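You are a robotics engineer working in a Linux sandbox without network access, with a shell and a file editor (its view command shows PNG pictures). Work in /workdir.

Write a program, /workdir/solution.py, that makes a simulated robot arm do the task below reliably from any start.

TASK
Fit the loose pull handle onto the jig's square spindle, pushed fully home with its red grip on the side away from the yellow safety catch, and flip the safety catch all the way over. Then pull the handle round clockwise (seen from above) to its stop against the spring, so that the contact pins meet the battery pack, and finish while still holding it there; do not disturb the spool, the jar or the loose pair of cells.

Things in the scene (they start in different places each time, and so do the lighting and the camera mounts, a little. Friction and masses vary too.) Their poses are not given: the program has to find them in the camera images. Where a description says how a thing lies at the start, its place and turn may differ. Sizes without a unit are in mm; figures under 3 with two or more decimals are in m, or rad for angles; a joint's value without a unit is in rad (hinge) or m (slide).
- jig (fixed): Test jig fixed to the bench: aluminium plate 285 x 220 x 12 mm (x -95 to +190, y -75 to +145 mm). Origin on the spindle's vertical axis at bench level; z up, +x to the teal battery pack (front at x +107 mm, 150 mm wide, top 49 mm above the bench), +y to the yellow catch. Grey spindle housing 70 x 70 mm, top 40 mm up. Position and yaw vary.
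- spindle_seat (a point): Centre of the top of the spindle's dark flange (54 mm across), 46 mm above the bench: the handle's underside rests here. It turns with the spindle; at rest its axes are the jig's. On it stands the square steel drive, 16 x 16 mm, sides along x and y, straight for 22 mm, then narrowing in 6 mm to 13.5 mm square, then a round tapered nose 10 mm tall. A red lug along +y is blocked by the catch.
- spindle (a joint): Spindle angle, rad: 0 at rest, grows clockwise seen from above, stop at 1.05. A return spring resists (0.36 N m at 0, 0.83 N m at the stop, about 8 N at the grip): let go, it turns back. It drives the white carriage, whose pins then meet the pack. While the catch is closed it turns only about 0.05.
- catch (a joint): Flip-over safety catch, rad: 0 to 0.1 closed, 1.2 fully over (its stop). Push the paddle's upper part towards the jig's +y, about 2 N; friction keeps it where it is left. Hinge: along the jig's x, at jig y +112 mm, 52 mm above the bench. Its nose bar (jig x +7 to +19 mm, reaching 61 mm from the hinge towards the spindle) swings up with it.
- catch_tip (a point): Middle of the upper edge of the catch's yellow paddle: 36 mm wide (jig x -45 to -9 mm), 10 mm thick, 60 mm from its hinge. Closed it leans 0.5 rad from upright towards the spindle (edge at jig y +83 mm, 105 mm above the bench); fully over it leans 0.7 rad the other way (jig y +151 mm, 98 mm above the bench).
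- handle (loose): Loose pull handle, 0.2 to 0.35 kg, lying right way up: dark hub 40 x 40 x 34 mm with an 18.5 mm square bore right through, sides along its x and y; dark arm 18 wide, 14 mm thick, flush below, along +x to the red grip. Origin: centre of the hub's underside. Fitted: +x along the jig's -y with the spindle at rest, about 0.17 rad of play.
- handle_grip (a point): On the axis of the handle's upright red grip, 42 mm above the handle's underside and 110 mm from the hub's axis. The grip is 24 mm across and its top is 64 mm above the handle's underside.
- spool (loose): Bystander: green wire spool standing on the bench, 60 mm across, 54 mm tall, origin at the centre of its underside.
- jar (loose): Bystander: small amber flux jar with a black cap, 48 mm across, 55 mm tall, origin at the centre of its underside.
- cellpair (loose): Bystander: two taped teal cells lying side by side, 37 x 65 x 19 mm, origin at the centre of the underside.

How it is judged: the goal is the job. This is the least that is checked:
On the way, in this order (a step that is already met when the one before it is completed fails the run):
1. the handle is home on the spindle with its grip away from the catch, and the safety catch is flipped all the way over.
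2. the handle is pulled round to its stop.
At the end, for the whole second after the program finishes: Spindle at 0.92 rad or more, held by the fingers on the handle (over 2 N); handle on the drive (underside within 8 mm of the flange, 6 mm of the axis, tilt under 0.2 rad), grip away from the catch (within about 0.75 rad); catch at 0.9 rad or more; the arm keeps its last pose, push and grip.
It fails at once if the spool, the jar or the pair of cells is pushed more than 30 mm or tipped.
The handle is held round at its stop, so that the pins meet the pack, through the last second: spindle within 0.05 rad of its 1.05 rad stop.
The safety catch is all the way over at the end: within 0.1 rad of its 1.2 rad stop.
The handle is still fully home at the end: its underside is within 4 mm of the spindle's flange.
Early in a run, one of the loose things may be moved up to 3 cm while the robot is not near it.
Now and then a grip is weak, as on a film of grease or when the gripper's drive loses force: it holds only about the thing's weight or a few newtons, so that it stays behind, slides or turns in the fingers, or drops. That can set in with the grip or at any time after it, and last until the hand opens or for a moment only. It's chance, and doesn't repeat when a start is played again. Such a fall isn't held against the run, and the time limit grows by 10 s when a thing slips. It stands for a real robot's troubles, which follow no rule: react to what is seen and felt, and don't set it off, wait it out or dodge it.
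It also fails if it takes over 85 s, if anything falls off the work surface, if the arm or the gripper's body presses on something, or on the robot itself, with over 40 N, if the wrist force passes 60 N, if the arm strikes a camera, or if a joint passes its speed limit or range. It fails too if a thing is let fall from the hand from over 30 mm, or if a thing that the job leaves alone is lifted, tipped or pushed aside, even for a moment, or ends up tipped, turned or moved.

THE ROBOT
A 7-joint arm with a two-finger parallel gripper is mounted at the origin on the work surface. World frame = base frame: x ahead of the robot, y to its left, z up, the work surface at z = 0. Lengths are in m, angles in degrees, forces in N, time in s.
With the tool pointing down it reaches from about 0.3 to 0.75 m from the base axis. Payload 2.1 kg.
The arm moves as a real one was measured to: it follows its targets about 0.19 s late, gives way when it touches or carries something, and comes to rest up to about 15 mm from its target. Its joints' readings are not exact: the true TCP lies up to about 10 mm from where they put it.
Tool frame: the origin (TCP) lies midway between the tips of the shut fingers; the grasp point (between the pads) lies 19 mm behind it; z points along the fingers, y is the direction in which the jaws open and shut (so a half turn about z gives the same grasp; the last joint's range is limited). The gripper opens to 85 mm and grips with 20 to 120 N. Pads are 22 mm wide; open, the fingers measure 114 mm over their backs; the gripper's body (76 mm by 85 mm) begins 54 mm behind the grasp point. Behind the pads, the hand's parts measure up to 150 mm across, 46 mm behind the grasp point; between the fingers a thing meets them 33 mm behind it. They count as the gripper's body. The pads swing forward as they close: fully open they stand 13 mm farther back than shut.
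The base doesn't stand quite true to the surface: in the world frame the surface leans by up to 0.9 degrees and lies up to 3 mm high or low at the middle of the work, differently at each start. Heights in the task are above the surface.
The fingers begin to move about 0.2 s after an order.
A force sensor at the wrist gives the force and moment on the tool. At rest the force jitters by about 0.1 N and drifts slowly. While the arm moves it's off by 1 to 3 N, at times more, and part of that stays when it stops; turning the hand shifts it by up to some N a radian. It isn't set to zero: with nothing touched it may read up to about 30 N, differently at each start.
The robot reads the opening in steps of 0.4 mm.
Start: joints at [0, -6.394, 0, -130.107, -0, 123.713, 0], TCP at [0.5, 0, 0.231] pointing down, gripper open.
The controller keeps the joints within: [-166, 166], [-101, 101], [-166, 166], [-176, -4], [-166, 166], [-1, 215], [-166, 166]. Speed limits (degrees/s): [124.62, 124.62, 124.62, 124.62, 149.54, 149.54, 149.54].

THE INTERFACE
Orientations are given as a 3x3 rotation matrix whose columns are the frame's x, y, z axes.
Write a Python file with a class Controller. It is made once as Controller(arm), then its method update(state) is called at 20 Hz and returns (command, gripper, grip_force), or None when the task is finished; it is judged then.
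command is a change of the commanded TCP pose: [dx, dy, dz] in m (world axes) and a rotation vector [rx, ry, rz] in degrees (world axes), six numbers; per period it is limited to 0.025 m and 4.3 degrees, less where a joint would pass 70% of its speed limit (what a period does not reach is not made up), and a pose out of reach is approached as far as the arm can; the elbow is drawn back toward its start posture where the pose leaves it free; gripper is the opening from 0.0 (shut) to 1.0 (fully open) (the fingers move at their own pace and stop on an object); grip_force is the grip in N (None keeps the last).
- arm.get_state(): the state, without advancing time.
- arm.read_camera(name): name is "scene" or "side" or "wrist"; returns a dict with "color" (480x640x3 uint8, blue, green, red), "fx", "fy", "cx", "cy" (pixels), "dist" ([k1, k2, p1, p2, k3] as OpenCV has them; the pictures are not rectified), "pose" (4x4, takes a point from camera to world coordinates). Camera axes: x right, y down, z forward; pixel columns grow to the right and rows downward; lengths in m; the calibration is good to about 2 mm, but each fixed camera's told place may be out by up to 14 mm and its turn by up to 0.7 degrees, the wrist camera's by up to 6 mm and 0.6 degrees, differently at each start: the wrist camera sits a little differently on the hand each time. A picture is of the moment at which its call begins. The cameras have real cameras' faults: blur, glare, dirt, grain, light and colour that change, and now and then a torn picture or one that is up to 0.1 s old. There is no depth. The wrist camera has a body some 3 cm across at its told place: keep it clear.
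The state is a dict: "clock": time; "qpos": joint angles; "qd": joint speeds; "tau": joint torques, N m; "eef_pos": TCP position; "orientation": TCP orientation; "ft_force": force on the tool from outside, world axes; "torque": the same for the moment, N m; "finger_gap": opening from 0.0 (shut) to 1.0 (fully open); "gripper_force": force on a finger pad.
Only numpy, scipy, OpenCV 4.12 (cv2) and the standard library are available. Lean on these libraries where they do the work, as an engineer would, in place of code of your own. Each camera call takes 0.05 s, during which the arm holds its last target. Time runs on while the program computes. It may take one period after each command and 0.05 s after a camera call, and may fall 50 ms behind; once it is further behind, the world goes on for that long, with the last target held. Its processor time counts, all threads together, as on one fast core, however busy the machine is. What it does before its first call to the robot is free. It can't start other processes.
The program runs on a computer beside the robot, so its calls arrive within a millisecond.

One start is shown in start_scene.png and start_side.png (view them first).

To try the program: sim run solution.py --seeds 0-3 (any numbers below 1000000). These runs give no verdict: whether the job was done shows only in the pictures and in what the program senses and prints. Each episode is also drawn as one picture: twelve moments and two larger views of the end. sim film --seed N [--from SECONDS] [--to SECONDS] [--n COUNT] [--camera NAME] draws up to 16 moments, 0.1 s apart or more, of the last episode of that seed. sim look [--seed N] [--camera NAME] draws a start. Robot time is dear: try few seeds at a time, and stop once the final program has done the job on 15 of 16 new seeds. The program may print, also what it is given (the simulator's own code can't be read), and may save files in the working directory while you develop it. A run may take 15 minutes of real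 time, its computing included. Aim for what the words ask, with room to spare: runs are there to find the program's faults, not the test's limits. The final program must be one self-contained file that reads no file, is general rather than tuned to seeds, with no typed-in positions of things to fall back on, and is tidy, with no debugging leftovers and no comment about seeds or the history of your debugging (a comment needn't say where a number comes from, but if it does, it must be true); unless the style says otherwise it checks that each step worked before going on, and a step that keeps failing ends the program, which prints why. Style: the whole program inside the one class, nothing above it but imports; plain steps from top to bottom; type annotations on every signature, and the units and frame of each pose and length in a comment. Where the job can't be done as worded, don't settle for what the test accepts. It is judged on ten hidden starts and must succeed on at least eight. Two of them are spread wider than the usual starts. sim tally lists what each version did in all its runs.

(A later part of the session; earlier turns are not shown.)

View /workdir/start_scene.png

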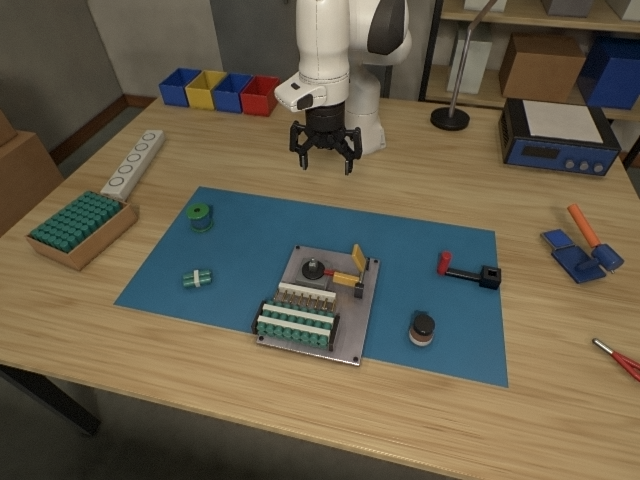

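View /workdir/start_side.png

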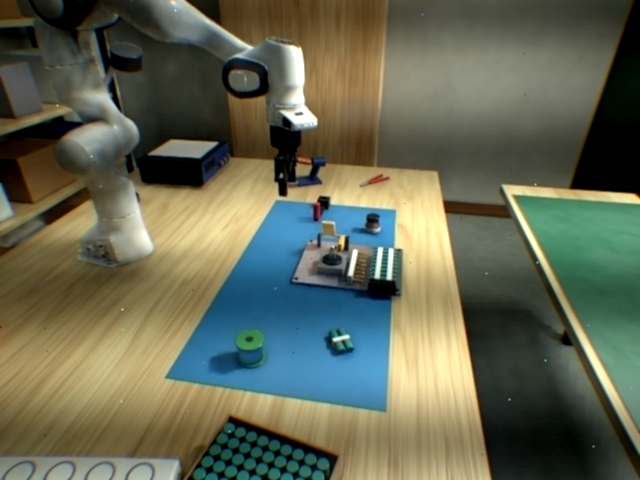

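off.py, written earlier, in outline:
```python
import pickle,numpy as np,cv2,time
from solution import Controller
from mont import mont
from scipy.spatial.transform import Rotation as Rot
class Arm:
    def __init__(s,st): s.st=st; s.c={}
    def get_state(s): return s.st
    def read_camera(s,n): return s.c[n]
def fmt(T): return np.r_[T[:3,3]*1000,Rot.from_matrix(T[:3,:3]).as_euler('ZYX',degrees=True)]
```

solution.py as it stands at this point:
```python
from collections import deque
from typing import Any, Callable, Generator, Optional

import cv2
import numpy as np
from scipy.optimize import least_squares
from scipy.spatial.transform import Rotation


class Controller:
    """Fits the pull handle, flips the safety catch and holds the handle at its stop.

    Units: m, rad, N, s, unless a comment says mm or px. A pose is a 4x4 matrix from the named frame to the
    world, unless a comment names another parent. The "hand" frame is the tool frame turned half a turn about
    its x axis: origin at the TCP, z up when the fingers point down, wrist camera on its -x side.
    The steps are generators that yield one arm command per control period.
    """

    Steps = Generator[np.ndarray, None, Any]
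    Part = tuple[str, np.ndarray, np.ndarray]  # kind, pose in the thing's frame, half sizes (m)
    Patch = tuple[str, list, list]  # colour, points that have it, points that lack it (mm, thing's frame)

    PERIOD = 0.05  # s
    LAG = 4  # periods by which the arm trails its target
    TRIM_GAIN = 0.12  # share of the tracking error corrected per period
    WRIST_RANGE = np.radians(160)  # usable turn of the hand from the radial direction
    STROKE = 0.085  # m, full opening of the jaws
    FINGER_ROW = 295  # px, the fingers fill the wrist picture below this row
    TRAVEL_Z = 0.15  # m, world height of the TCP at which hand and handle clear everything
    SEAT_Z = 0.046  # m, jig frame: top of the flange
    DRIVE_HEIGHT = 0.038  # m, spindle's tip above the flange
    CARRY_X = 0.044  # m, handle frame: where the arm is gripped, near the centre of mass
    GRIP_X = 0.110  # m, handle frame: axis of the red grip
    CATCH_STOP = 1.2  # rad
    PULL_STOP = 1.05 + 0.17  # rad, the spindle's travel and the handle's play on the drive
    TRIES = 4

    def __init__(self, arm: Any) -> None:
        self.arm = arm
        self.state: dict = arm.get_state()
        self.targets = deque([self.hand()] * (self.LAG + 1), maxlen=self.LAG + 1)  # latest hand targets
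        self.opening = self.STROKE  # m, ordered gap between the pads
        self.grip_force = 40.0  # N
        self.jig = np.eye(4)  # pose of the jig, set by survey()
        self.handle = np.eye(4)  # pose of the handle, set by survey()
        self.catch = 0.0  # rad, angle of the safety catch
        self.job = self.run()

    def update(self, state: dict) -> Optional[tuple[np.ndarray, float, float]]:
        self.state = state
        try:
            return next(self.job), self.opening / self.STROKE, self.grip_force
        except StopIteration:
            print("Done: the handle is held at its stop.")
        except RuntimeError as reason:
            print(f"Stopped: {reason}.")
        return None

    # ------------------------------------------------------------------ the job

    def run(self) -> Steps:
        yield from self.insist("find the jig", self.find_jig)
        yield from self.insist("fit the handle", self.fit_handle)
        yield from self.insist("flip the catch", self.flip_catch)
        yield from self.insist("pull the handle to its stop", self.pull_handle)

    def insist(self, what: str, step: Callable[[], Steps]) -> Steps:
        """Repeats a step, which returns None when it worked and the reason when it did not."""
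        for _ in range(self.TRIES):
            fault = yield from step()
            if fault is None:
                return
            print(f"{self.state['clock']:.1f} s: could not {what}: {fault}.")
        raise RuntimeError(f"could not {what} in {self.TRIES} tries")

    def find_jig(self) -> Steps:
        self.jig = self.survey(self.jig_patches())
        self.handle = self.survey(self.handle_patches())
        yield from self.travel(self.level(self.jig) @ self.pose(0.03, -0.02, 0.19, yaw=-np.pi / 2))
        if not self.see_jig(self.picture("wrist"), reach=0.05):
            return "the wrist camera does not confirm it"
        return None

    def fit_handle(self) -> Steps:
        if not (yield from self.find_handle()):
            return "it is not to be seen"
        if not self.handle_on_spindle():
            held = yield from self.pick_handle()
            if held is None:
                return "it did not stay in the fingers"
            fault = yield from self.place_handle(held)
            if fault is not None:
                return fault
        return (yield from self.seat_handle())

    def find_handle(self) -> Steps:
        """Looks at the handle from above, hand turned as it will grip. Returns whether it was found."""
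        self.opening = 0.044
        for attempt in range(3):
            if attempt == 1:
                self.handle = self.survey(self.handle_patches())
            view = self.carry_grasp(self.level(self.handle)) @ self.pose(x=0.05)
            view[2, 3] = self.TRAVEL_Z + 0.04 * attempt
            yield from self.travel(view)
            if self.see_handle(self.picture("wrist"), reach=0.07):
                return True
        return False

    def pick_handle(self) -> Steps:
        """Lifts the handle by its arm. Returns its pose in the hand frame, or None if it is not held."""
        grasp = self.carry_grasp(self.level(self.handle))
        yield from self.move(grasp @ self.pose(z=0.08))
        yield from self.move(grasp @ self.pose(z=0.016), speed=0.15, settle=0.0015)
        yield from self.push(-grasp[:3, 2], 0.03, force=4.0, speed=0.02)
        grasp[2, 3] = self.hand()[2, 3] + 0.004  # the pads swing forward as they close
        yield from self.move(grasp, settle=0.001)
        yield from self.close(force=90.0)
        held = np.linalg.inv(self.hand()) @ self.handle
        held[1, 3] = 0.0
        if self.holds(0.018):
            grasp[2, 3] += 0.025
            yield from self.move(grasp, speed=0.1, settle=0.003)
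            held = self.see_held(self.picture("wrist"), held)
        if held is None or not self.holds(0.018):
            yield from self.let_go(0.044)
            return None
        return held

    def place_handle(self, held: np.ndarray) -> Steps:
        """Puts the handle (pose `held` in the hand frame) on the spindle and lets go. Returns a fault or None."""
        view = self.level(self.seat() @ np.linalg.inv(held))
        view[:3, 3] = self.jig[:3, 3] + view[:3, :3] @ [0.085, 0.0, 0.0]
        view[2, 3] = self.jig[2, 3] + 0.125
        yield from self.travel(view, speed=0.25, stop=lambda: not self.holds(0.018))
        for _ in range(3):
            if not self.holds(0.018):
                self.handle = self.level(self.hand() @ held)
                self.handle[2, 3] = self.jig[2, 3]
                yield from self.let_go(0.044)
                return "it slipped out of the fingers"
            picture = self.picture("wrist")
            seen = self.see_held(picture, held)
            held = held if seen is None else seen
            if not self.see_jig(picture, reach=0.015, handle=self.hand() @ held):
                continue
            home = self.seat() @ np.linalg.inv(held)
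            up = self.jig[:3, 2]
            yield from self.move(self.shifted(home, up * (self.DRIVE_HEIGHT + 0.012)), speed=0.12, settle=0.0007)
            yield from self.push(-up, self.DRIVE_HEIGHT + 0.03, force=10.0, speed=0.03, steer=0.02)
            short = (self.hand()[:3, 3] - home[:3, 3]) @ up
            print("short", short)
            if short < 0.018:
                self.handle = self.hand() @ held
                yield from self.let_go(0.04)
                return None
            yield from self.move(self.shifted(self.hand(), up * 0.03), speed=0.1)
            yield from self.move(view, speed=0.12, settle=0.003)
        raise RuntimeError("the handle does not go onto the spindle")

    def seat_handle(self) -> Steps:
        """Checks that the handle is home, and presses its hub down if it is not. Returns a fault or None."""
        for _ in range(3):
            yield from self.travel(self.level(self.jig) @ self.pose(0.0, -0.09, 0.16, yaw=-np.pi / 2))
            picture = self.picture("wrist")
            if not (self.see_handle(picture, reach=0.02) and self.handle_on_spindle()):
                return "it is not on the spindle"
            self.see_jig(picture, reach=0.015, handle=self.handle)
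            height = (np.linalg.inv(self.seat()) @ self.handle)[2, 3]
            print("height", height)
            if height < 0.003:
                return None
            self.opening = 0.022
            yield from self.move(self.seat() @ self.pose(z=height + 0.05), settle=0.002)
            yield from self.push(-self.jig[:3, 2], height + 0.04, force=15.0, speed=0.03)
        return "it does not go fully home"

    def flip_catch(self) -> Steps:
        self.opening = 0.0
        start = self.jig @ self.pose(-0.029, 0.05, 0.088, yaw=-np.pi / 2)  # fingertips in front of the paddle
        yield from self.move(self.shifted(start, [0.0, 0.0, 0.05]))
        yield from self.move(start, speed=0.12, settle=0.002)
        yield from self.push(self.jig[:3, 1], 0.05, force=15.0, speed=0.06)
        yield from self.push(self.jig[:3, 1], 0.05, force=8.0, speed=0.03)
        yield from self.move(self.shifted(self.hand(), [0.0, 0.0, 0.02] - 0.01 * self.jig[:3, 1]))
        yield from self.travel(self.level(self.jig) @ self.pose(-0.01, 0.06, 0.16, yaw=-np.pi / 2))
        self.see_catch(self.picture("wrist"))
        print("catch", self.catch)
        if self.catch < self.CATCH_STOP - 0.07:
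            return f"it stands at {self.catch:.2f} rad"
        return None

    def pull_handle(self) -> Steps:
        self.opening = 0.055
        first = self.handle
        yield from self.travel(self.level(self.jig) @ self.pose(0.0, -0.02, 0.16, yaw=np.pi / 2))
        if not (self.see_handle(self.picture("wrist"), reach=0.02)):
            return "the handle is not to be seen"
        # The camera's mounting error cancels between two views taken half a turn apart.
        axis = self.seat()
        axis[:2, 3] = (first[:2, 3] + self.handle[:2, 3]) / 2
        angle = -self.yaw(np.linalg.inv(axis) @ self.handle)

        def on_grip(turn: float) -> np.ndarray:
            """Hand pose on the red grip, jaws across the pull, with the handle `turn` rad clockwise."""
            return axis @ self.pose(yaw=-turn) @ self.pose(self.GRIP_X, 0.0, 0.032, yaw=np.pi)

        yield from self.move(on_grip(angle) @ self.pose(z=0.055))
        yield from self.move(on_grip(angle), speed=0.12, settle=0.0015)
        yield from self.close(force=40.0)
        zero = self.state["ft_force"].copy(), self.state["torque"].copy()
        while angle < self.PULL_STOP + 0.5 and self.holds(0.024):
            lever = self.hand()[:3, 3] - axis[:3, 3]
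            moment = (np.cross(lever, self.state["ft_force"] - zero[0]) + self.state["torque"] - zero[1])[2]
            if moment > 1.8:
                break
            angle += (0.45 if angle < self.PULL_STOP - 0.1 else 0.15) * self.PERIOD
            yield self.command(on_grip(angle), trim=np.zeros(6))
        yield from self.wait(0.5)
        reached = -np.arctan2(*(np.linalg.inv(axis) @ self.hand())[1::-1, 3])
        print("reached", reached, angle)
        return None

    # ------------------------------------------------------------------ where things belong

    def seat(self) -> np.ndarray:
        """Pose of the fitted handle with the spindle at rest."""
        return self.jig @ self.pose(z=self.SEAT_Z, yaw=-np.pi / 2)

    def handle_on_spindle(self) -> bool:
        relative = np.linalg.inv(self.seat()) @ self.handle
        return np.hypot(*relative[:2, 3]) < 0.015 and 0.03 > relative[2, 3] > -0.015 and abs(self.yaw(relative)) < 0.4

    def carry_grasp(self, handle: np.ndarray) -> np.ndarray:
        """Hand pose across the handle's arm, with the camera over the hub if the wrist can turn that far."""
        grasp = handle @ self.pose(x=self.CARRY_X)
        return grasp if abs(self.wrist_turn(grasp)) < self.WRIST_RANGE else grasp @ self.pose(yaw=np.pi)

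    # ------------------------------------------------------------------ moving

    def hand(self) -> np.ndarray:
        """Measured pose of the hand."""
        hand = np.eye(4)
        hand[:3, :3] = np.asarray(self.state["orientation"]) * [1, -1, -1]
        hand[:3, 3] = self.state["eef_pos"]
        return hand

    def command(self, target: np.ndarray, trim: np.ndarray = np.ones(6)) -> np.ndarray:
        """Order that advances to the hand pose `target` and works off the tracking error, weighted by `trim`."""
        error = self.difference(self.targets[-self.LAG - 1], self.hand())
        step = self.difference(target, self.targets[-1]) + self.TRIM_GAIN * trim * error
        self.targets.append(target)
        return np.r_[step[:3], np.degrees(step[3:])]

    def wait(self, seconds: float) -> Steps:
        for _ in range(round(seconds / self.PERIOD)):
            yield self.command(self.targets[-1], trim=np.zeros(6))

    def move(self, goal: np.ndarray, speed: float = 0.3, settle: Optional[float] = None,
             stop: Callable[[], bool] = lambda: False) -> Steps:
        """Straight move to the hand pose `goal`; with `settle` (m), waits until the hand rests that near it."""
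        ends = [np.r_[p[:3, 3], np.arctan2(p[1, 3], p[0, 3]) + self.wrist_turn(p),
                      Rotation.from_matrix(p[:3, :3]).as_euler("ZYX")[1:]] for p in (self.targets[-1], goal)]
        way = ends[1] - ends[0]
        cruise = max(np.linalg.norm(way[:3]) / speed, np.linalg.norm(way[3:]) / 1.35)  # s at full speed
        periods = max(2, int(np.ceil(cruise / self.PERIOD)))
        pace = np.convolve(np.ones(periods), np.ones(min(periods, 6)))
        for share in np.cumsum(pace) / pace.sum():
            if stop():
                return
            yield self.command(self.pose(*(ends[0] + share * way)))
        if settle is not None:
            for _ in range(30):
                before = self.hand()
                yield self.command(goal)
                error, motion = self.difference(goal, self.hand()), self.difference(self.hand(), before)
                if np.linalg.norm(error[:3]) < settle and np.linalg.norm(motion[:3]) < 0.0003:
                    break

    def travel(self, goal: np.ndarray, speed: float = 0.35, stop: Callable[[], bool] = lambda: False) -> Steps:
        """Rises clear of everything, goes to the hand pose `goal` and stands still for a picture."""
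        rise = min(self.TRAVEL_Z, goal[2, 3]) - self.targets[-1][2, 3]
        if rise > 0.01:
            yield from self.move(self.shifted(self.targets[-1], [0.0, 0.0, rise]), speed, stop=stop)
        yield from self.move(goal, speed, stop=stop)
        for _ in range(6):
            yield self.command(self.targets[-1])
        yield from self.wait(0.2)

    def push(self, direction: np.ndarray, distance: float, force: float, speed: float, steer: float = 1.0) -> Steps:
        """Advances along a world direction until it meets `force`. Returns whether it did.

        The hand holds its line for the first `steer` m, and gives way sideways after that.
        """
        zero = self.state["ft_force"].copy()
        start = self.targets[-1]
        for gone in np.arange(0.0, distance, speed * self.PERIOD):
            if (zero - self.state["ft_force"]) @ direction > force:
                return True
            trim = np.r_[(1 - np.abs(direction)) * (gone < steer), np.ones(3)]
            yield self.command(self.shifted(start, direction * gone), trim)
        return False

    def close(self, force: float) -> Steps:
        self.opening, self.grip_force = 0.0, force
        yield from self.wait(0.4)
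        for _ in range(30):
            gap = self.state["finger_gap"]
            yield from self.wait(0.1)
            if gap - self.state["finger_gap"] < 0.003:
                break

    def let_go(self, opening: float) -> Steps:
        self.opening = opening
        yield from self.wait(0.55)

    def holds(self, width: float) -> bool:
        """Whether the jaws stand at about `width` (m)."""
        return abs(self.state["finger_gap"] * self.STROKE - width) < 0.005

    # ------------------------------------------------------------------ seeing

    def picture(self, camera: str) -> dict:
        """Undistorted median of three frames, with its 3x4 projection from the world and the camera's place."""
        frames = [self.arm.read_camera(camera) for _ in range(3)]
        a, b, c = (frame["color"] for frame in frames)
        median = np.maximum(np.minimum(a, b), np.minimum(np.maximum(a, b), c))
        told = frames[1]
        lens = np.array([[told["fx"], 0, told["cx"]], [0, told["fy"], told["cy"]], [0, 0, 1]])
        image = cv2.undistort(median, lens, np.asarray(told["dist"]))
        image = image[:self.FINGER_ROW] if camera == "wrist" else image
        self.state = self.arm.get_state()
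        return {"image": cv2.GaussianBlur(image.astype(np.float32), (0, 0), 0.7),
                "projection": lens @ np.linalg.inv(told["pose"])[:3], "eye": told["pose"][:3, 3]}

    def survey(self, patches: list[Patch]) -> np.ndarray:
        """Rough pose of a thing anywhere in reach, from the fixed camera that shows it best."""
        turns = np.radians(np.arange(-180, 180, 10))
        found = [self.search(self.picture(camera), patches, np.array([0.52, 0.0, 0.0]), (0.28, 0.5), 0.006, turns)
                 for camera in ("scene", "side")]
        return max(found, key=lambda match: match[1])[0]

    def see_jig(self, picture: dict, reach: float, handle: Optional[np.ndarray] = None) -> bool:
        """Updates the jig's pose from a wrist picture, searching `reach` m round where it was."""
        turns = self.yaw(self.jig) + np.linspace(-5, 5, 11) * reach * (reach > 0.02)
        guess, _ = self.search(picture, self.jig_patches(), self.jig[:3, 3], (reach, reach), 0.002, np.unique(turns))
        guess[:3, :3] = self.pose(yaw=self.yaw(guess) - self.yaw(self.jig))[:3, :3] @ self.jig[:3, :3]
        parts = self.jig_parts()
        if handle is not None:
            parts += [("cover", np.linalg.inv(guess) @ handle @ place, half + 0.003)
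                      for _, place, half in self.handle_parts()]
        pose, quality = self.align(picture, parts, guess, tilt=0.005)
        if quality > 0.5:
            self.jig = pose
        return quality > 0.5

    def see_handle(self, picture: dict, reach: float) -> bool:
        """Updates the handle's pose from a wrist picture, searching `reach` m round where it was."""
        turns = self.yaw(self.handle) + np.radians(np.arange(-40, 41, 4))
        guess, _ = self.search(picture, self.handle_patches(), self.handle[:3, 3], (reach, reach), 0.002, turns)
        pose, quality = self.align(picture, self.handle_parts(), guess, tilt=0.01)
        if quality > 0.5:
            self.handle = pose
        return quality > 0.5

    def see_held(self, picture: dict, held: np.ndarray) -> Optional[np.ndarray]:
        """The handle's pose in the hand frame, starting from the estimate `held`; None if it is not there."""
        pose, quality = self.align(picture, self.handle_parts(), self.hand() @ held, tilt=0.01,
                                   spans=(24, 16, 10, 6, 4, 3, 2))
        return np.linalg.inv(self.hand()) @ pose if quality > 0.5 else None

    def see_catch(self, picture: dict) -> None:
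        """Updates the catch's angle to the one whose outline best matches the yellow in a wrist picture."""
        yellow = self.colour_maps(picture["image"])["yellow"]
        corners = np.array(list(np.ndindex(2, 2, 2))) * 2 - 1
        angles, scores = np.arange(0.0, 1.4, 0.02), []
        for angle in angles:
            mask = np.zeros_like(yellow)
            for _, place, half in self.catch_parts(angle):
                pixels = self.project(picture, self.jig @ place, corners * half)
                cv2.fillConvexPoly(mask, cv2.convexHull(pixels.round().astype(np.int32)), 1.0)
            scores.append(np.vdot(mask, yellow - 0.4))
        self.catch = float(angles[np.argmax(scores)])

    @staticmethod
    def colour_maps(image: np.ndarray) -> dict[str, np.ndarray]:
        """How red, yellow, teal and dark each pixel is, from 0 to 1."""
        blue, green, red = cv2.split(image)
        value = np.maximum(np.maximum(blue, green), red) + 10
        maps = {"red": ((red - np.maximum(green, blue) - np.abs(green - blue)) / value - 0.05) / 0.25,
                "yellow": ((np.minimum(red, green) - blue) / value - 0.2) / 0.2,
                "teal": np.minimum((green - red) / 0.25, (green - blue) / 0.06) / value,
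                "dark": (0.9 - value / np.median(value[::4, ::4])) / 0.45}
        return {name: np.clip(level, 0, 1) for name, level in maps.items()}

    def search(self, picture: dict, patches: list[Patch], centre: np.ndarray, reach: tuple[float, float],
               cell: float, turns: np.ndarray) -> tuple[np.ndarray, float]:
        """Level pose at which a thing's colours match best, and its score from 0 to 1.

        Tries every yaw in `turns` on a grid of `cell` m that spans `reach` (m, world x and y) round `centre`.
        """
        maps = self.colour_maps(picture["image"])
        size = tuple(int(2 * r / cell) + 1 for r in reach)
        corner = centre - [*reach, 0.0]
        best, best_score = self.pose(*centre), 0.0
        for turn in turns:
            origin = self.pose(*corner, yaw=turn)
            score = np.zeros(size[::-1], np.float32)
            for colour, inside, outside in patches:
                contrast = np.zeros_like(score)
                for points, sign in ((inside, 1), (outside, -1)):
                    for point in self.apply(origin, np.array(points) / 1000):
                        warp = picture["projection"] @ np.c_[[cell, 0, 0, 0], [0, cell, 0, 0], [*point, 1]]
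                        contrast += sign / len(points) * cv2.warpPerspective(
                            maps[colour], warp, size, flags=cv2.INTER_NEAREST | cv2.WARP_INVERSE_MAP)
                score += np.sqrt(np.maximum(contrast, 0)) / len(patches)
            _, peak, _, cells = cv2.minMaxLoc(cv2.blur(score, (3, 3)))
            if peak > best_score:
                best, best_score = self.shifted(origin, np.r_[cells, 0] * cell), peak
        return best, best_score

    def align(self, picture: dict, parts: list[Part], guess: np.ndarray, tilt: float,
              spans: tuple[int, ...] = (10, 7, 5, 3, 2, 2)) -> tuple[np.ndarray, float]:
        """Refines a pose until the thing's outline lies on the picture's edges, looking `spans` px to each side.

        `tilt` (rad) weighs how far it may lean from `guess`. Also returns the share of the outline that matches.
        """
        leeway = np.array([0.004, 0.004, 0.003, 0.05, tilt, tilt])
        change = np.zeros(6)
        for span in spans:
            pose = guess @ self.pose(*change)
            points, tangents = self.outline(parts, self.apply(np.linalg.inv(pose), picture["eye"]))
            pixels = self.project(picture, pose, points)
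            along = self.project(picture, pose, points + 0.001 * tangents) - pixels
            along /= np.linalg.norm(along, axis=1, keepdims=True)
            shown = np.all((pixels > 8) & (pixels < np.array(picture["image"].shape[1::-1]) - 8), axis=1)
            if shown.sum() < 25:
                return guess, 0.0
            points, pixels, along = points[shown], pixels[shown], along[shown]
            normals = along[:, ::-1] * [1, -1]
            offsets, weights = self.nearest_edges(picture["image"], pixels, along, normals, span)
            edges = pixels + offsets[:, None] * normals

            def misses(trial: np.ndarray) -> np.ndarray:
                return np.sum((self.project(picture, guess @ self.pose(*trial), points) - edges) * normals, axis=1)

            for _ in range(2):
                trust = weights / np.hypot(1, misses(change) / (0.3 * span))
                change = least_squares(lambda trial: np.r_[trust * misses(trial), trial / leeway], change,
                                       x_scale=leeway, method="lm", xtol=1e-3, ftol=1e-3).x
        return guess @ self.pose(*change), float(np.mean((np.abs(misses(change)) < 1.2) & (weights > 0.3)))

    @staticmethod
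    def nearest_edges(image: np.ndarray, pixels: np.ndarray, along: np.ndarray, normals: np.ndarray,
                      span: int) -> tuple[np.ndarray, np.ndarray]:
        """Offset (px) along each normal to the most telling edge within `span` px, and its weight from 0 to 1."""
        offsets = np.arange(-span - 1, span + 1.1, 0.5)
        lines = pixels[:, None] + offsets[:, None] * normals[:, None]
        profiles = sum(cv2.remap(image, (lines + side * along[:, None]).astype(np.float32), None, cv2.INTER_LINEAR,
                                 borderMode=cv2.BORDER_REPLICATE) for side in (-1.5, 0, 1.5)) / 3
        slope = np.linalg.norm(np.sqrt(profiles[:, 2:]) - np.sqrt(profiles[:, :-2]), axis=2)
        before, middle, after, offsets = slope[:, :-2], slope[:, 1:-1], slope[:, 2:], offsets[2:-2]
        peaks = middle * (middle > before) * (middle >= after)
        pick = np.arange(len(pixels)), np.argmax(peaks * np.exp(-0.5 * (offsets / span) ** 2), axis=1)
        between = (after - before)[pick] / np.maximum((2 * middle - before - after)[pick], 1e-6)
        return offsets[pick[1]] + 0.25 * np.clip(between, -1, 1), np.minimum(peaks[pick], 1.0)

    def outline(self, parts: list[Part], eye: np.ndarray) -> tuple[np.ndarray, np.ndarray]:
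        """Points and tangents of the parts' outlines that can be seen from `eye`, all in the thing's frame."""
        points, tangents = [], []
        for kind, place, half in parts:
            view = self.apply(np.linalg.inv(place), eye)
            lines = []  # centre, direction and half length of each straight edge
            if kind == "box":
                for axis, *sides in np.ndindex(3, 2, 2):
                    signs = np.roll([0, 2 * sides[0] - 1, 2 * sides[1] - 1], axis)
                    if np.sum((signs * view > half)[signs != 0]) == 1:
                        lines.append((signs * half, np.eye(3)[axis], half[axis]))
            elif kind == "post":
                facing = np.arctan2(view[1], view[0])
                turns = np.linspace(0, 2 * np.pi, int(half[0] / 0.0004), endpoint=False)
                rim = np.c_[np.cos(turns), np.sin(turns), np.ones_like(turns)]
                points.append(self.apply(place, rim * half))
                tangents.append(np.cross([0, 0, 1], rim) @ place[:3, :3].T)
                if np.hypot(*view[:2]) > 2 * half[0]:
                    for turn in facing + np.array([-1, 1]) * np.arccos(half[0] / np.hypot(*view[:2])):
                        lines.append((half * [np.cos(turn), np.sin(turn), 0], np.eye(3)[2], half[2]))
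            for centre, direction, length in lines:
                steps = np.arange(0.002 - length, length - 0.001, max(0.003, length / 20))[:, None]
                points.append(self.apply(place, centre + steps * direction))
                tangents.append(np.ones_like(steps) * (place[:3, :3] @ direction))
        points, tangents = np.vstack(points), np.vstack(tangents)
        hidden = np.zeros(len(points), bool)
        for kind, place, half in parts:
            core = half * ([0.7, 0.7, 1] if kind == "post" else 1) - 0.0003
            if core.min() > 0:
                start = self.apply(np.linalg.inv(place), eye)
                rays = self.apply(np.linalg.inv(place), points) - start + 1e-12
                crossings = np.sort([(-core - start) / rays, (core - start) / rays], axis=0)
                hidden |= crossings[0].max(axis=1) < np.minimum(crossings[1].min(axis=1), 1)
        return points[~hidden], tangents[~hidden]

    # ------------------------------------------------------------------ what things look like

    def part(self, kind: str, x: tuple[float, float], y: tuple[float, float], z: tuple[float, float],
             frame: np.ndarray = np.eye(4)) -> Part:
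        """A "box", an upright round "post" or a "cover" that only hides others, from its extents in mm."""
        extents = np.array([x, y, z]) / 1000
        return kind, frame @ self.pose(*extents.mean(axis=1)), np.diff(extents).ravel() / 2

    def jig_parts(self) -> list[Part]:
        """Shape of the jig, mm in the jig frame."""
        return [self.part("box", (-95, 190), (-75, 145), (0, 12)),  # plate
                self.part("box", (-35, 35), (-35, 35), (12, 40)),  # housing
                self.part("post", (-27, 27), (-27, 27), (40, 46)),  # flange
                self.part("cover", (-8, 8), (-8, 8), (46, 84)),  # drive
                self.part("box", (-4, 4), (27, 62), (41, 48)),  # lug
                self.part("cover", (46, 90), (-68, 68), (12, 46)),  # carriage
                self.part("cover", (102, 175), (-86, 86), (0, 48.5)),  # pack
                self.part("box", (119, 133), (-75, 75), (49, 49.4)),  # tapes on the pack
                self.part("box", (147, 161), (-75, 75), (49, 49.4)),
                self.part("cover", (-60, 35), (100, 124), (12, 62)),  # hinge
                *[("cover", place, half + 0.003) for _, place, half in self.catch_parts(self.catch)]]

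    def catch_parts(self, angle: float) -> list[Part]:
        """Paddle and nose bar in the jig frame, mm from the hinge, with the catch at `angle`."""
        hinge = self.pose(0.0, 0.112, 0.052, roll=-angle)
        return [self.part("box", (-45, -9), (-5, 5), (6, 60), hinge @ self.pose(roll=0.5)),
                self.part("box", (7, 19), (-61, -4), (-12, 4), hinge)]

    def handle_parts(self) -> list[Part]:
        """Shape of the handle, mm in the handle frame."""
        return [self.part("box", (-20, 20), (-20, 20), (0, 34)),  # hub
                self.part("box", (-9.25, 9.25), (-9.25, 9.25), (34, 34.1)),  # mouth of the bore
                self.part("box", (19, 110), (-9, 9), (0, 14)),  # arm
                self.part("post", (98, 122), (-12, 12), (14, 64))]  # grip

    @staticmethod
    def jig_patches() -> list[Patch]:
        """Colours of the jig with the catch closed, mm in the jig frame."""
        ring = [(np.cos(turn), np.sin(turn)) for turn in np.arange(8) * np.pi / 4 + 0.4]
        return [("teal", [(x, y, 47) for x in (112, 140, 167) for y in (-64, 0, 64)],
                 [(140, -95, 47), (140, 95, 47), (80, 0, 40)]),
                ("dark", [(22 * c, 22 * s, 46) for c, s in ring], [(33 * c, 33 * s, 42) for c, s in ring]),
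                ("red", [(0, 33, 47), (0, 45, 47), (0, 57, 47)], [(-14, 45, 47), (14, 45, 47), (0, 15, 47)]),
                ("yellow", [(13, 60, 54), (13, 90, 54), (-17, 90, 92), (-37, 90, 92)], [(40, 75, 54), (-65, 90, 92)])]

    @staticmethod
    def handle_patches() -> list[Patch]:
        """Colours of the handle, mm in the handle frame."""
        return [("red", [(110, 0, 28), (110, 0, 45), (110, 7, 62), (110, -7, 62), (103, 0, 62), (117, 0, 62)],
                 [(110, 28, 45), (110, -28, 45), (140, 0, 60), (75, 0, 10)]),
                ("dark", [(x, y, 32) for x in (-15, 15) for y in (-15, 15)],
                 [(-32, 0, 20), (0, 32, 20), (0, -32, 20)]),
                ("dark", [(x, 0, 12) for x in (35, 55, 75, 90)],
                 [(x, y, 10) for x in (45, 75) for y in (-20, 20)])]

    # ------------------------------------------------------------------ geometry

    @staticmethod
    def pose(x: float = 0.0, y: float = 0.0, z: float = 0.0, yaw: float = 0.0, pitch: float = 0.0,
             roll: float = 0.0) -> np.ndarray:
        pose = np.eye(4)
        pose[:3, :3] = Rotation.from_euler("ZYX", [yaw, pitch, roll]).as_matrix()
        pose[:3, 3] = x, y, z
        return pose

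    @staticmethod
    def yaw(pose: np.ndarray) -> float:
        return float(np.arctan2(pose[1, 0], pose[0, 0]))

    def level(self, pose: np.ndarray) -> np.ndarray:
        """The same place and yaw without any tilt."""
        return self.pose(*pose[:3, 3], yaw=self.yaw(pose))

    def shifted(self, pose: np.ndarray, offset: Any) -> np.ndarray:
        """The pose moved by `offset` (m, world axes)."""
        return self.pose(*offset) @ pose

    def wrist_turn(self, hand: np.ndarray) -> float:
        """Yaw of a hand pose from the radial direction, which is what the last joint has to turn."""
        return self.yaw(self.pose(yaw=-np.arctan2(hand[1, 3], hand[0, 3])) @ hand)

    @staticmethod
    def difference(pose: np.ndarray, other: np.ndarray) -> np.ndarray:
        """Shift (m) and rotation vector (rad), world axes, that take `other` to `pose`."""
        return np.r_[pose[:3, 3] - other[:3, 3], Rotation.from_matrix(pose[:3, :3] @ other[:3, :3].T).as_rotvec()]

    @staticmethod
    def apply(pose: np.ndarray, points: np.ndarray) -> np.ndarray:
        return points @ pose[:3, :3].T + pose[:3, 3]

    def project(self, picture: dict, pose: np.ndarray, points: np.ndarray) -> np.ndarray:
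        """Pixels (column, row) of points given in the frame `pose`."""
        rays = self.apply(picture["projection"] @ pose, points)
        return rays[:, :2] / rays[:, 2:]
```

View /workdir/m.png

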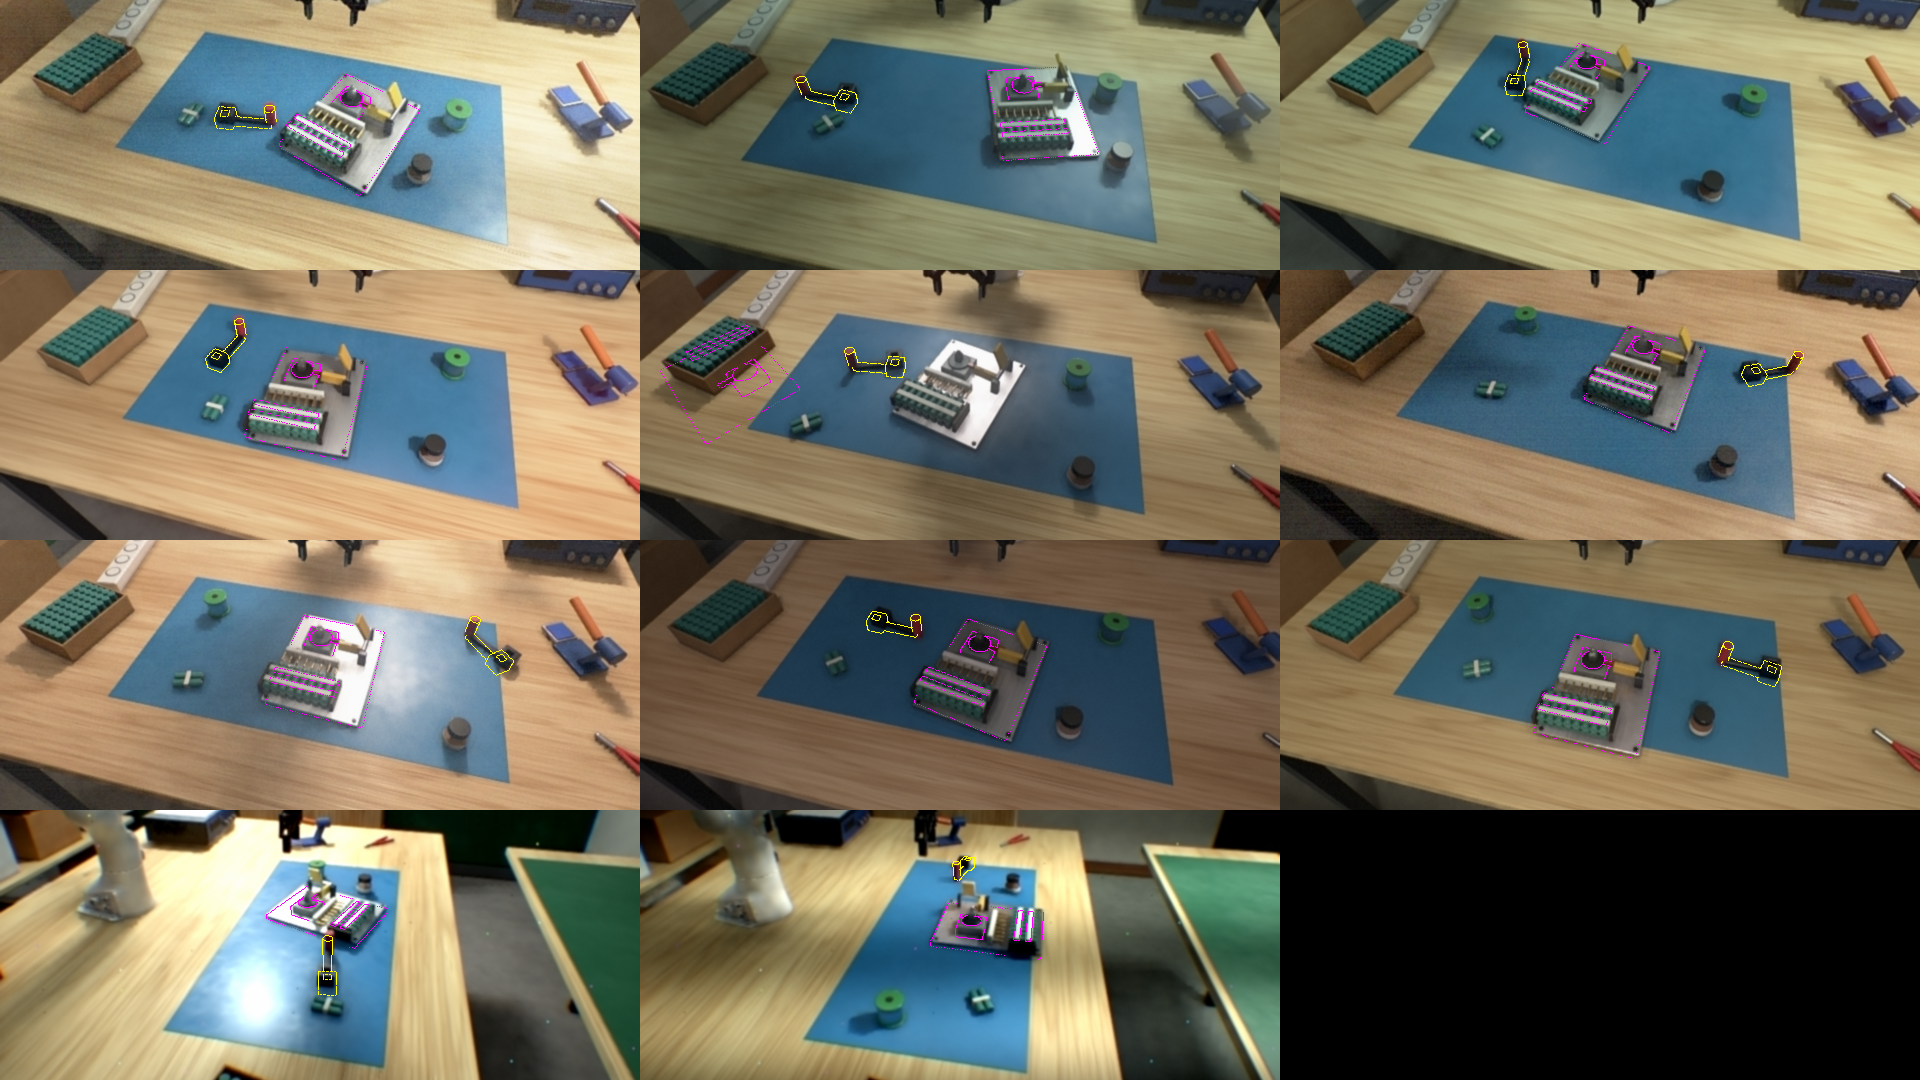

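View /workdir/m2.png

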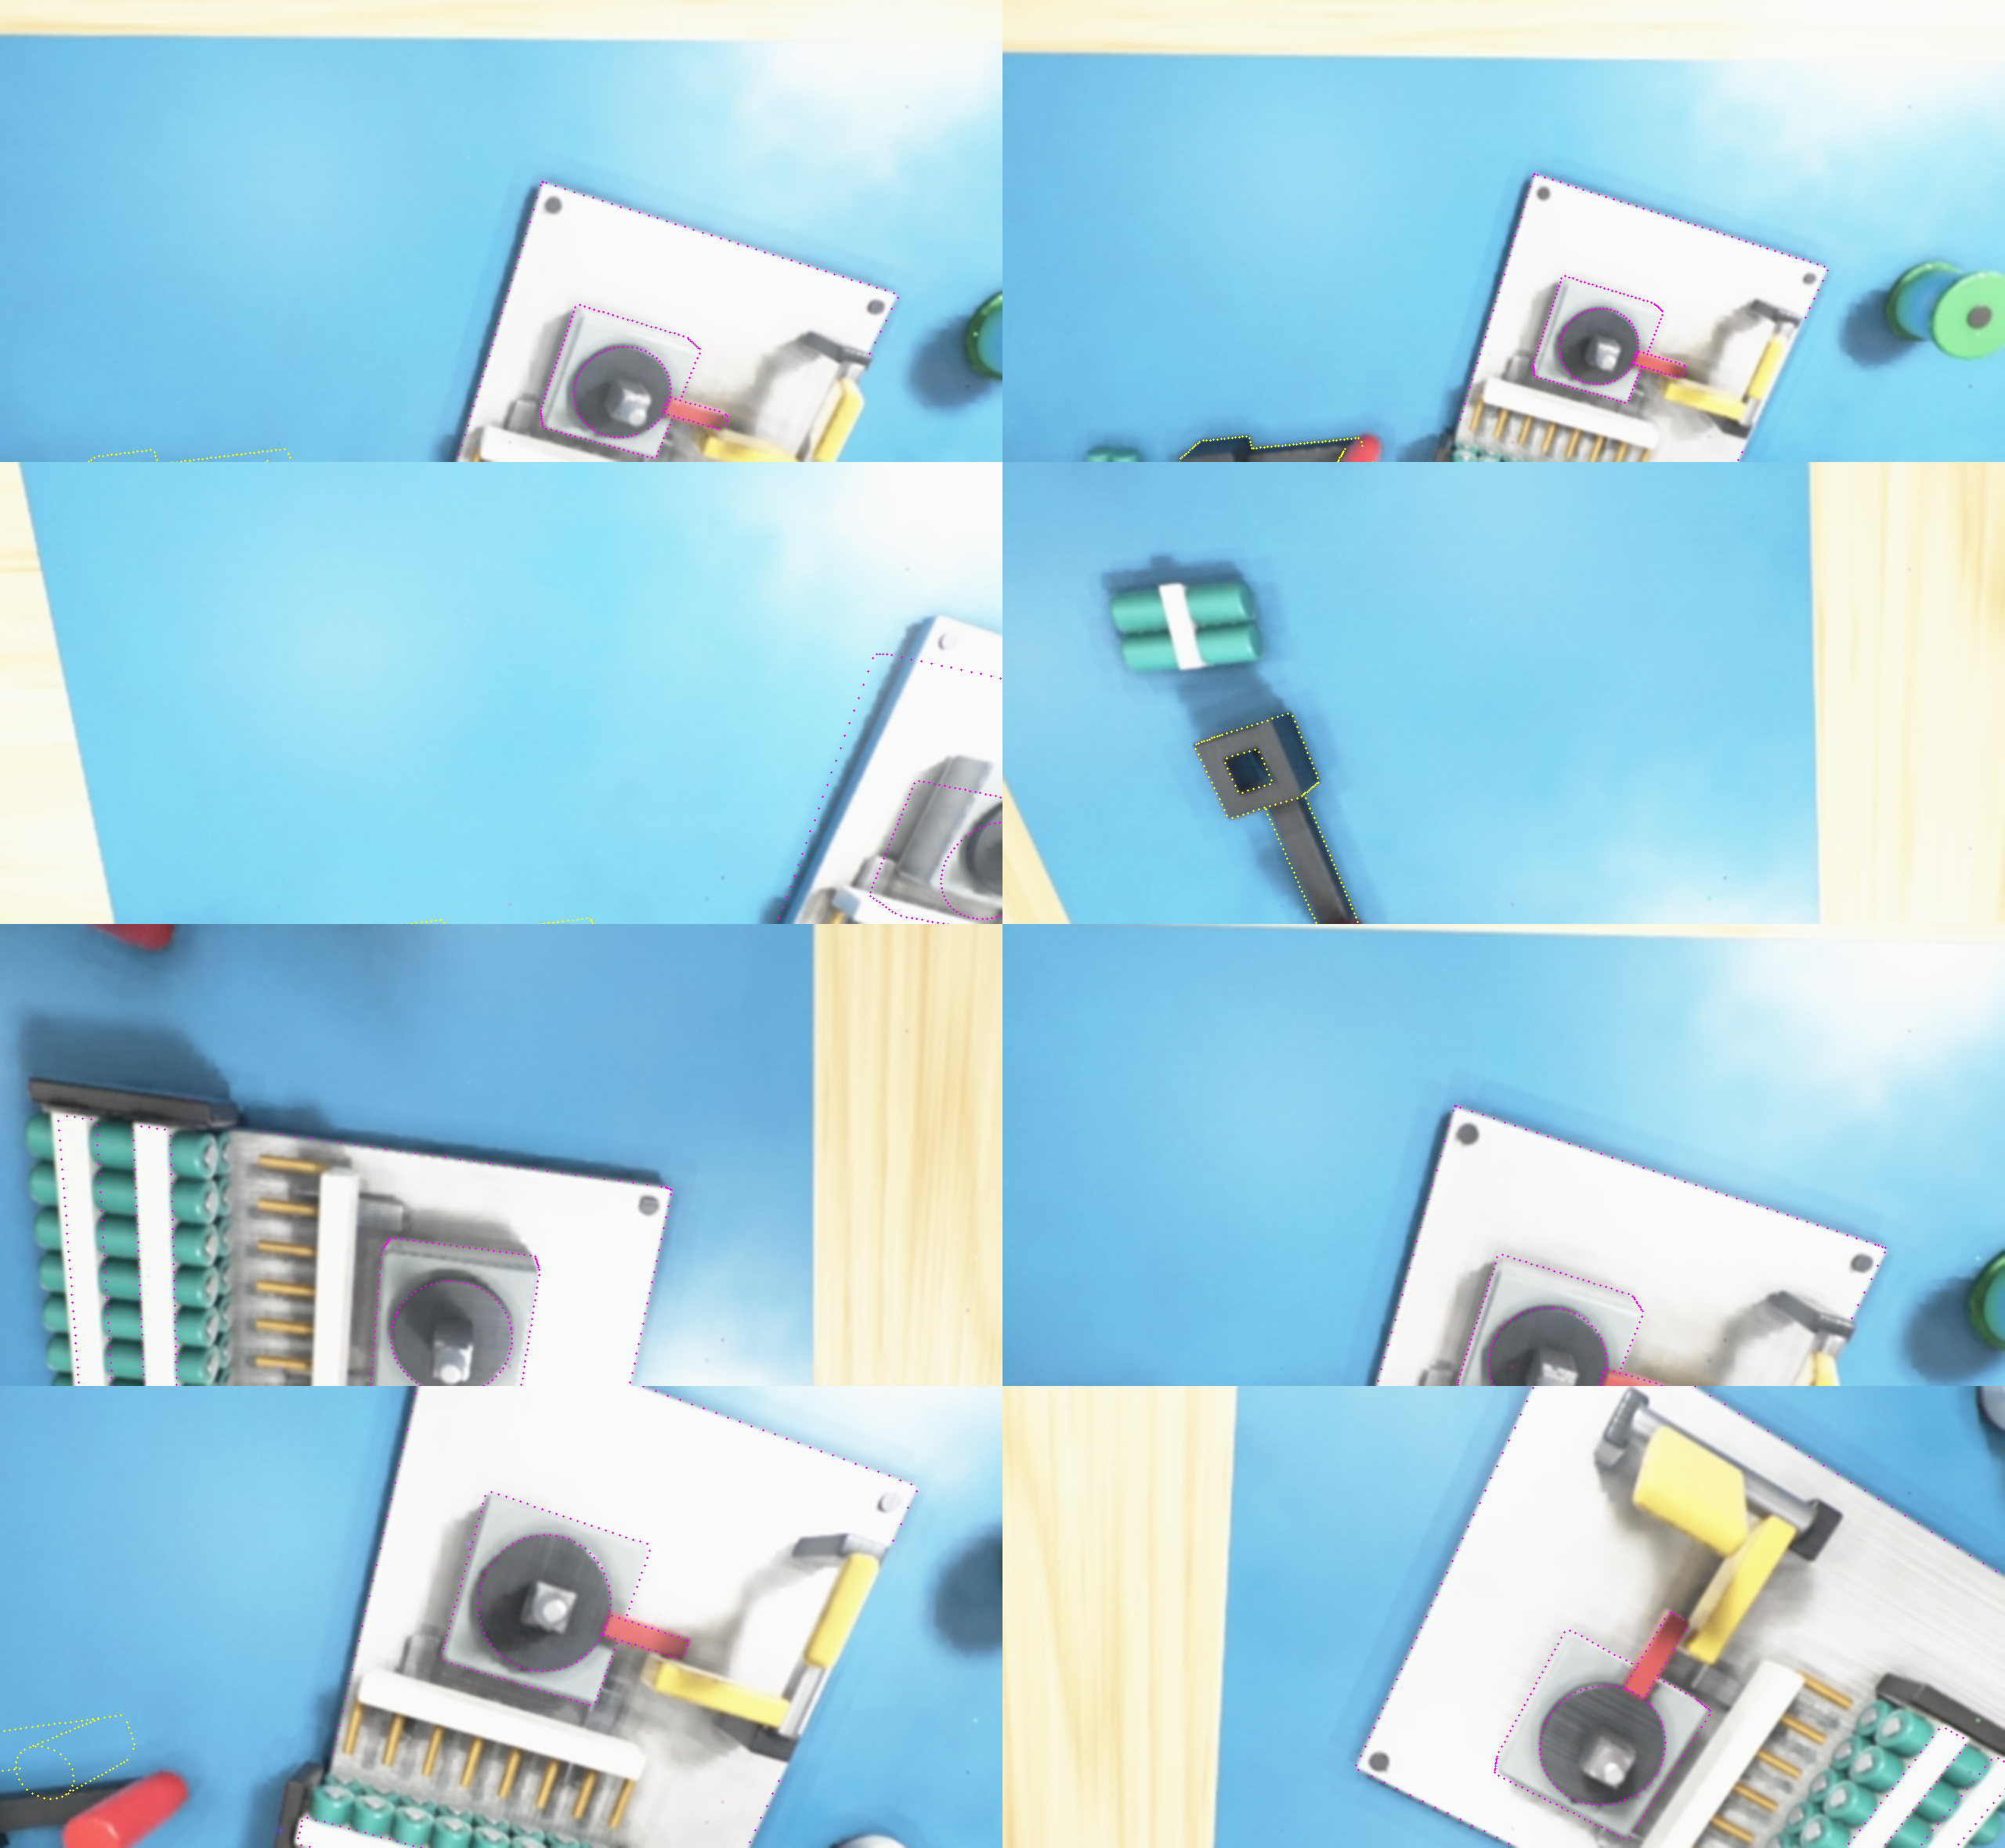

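```bash
cd /workdir; python3 - <<'E'
s=open('solution.py').read()
s=s.replace('''                "dark": (0.9''','''                "grey": (0.35 - np.ptp([blue, green, red], axis=0) / value) / 0.2,
                "dark": (0.9''')
s=s.replace("How red, yellow, teal and dark","How red, yellow, teal, grey and dark")
s=s.replace('''        return [("teal",''','''        return [("grey", [(-80, -60, 12), (-80, 30, 12), (-80, 130, 12), (70, 130, 12), (175, 130, 12), (0, -60, 12)],
                 [(-115, -60, 0), (-115, 130, 0), (70, 165, 0), (175, 165, 0), (-40, -95, 0), (40, -95, 0)]),
                ("teal",''')
s=s.replace('''[self.part("box", (-95, 190), (-75, 145), (0, 12)),  # plate''','''[self.part("box", (-95, 190), (-75, 145), (11.9, 12)),  # top of the plate''')
s=s.replace('''                rim = np.c_[np.cos(turns), np.sin(turns), np.ones_like(turns)]
''','''                rim = np.c_[np.cos(turns), np.sin(turns), np.ones_like(turns)]
                rim[rim[:, :2] @ view[:2] > half[0], 2] = -1  # the near side is outlined by its foot
''')
open('solution.py','w').write(s)
E
cat > devtail.py <<'E'

import pickle,os,time
np.set_printoptions(precision=1,suppress=True,linewidth=170)
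def fmt(T): return np.r_[T[:3,3]*1000,Rotation.from_matrix(T[:3,:3]).as_euler('ZYX',degrees=True)]
Base=Controller
class Controller(Base):
    def __init__(s,arm):
        s.log=[];s.fits=[];s.pics=[];super().__init__(arm);s.id=len(os.listdir('data'));s.fn='data/run_%d_%d.pkl'%(s.id,os.getpid());print(s.fn)
    def update(s,st):
        try: r=super().update(st)
        except Exception:
            import traceback;print(traceback.format_exc());r=None
        s.log.append((dict(st),s.targets[-1],r,s.where()))
        if r is None or st['clock']>83.5:
            if r is None: s.picture('wrist');s.picture('scene');s.picture('side')
            pickle.dump((s.log,s.pics,s.fits),open(s.fn,'wb'));return None
        return r
    def where(s):
        g=s.job;n=[]
        while g is not None and hasattr(g,'gi_code'): n.append(g.gi_code.co_name);g=g.gi_yieldfrom
        return '/'.join(n[2:])
    def picture(s,cam):
        p=super().picture(cam);s.pics.append(dict(p,image=p['image'].round().astype(np.uint8),cam=cam,hand=s.hand(),t=s.state['clock']));p['i']=len(s.pics)-1;return p
    def search(s,p,patches,*a):
        r=super().search(p,patches,*a)
        if s.pics[p['i']]['cam']!='wrist': print('  search',s.pics[p['i']]['cam'],fmt(r[0])[[0,1,3]],round(r[1],2))
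        s.sc=r[1];return r
    def align(s,p,parts,guess,*a,**k):
        r=super().align(p,parts,guess,*a,**k);s.fits.append((p['i'],parts,guess,r))
        print('  %.1f'%s.state['clock'],'jig' if len(parts)>6 else 'handle',fmt(r[0]),'q %.2f s %.2f'%(r[1],s.sc),'inhand' if 'spans' in k else '',fmt(np.linalg.inv(s.hand())@r[0]) if 'spans' in k else '');return r
E
cat > go.sh <<'E'
cat solution.py devtail.py $2 > dev.py; sim run dev.py --seeds $1
E
cat > show.py <<'E'
import sys,glob
from off import *
f=glob.glob('data/run_%s_*.pkl'%sys.argv[1])[0];log,pics,fits=pickle.load(open(f,'rb'));C=Controller(Arm(log[0][0]))
if len(sys.argv)>2:
    a,b,k=float(sys.argv[2]),float(sys.argv[3]),int(sys.argv[4])
    for st,T,r,w in log[::k]:
        if a<=st['clock']<=b:
            C.state=st;d=C.difference(C.hand(),T);print('%.2f'%st['clock'],w[-28:],fmt(C.hand())[:4],'e',d[:3]*1000,np.degrees(d[3:]),'F',st['ft_force']-log[0][0]['ft_force'],np.round((st['torque']-log[0][0]['torque'])*100).astype(int),'g %.1f %.0f'%(st['finger_gap']*85,st['gripper_force']))
else:
    ims=[]
    for i,p in enumerate(pics):
        if p['cam']=='wrist':
            im=draw(C,p,[(r[0],parts,(255,0,255) if len(parts)>6 else (0,255,255)) for j,parts,g,r in fits if j==i],2);cv2.putText(im,'%.1f'%p['t'],(10,40),0,1.2,(0,0,255),2);ims.append(im)
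    mont(ims,'m.png',2 if len(ims)<9 else 3)
E
python3 off.py; sh go.sh 0
```

```text
pics/look_1.png [510.  64. -20.] 0.73 [ 630. -218.  100.] 0.69 0.6700284980000002
pics/look_2.png [444. 130.  20.] 0.52 [ 594. -290.  -90.] 0.74 0.7108198950000002
pics/look_3.png [414. -80. -10.] 0.7 [ 522. -242. -170.] 0.72 0.7157402880000001
pics/look_4.png [546. -50.   0.] 0.67 [ 552. -278.  170.] 0.79 0.616219085
pics/look_5.png [ 618. -500.  -80.] 0.32 [ 546. -176.  -80.] 0.72 0.608233169
pics/look_6.png [426.  76. -10.] 0.72 [420. 364. 120.] 0.78 0.6353773530000009
pics/look_7.png [528. -14.   0.] 0.42 [ 462.  424. -140.] 0.7 0.6164616929999998
pics/look_8.png [534.  40. -10.] 0.69 [ 510. -242.   90.] 0.7 0.6311678709999997
start_scene.png [600.  -8.   0.] 0.77 [ 504.  400. -100.] 0.7 0.6655812159999996
pics/look_10.png [522.  64. -20.] 0.57 [ 636. -242.  100.] 0.6 0.6019469190000004
start_side.png [606. -14.   0.] 0.57 [ 516.  418. -100.] 0.6 0.729881614
True [537.2  60.1   8.5 -16.7   0.1  -0.2] False [ 620.  -260.     0.    97.4    0.     0. ] 0.0 0.461257045
True [538.   57.3   8.5 -16.8   0.2  -0.2] True [ 649.1 -232.     5.    96.    -0.     0. ] 0.0 0.465754608000001
False [550.   50.    0.  -11.5   0.    0. ] False [ 620.  -260.     0.    97.4    0.     0. ] 0.0 0.3215619329999999
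False [550.   50.    0.  -11.5   0.    0. ] True [ 643.1 -236.2    5.8   96.     0.4   -0.2] 0.0 0.2571595939999991
True [533.   65.8  10.7 -16.8  -0.7   0.2] False [ 620.  -260.     0.    97.4    0.     0. ] 0.0 0.38044223800000054
True [536.8  62.3   9.  -16.6   0.   -0.1] False [ 620.  -260.     0.    97.4    0.     0. ] 0.02 0.32582442400000033
True [536.8  62.    9.4 -16.9  -0.6  -0.1] False [ 620.  -260.     0.    97.4    0.     0. ] 0.02 0.35105640499999957
True [534.4  57.5  10.1 -16.7  -0.2   0.1] False [ 620.  -260.     0.    97.4    0.     0. ] 0.06 0.27800977300000085
seed 0: ran (44.42 s, 1.87 s of it while the program computed)
  peaks (forces smoothed over 0.04 s; joint_speed as a share of its limit): {'wrist_N': 12.09, 'joint_speed': 0.62}
  printed:
    data/run_1_2878.pkl
      search scene [510.  64. -20.] 0.72
      search side [522.  64. -20.] 0.58
      search scene [ 630. -218.  100.] 0.68
      search side [330. 496.  90.] 0.6
      3.6 jig [531.8  56.5  10.2 -16.6  -0.6   0.2] q 0.65 s 0.88  
      7.3 handle [ 639.1 -236.3    9.8   96.6   -0.    -0.7] q 0.77 s 0.85  
      15.3 handle [ 635.9 -233.6   36.5   96.9   -0.1   -0.3] q 0.68 s 0.85 inhand [-41.5   1.6   0.1   0.3   0.1  -0.8]
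      19.5 handle [ 519.6   15.3  136.7 -108.    -0.1   -0.7] q 0.60 s 0.85 inhand [-41.9   2.    1.   -0.4   0.2  -0.7]
      19.5 jig [531.8  58.    9.9 -16.7  -0.2   0.2] q 0.57 s 0.55  
    short 0.0032349407715165025
      25.9 handle [ 534.    69.2   56.5 -104.5    0.1   -0.1] q 0.36 s 0.77  
    25.9 s: could not fit the handle: it is not on the spindle.
      26.8 handle [ 533.    72.5   62.5 -103.4   -0.2    0.1] q 0.35 s 0.75  
      search scene [450.  58. -90.] 0.68
      search side [330. 406. -70.] 0.74
      29.2 handle [359.9 336.1  -0.2 -89.8  -0.    0.4] q 0.19 s 0.08  
      30.2 handle [372.7 354.6  -2.2 -96.3  -0.   -0.4] q 0.18 s 0.09  
    30.2 s: could not fit the handle: it is not to be seen.
      31.4 handle [350.1 403.5   1.7 -84.7  -0.1   0.3] q 0.12 s 0.08  
      search scene [ 456.   52. -100.] 0.6
      search side [522. -50. 120.] 0.61
      35.3 handle [520.9   6.    1.   80.6   0.4   0.4] q 0.33 s 0.65  
      36.3 handle [521.1   5.2  -0.5  81.4   0.3   0.1] q 0.31 s 0.65  
    36.3 s: could not fit the handle: it is not to be seen.
      37.4 handle [520.5   5.6  -1.4  79.8  -0.    0. ] q 0.28 s 0.52  
      search scene [450.  58. -90.] 0.69
      search side [288. 448. -60.] 0.67
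      41.6 handle [517.1  38.2   2.2 -88.8   0.2   0.3] q 0.25 s 0.63  
      42.6 handle [517.7  41.1   2.6 -90.7   0.2   0.1] q 0.30 s 0.65  
    42.6 s: could not fit the handle: it is not to be seen.
    Stopped: could not fit the handle in 4 tries.
seed 0 drawn, picture: /workdir/pics/film_2_0.png
1 run
```

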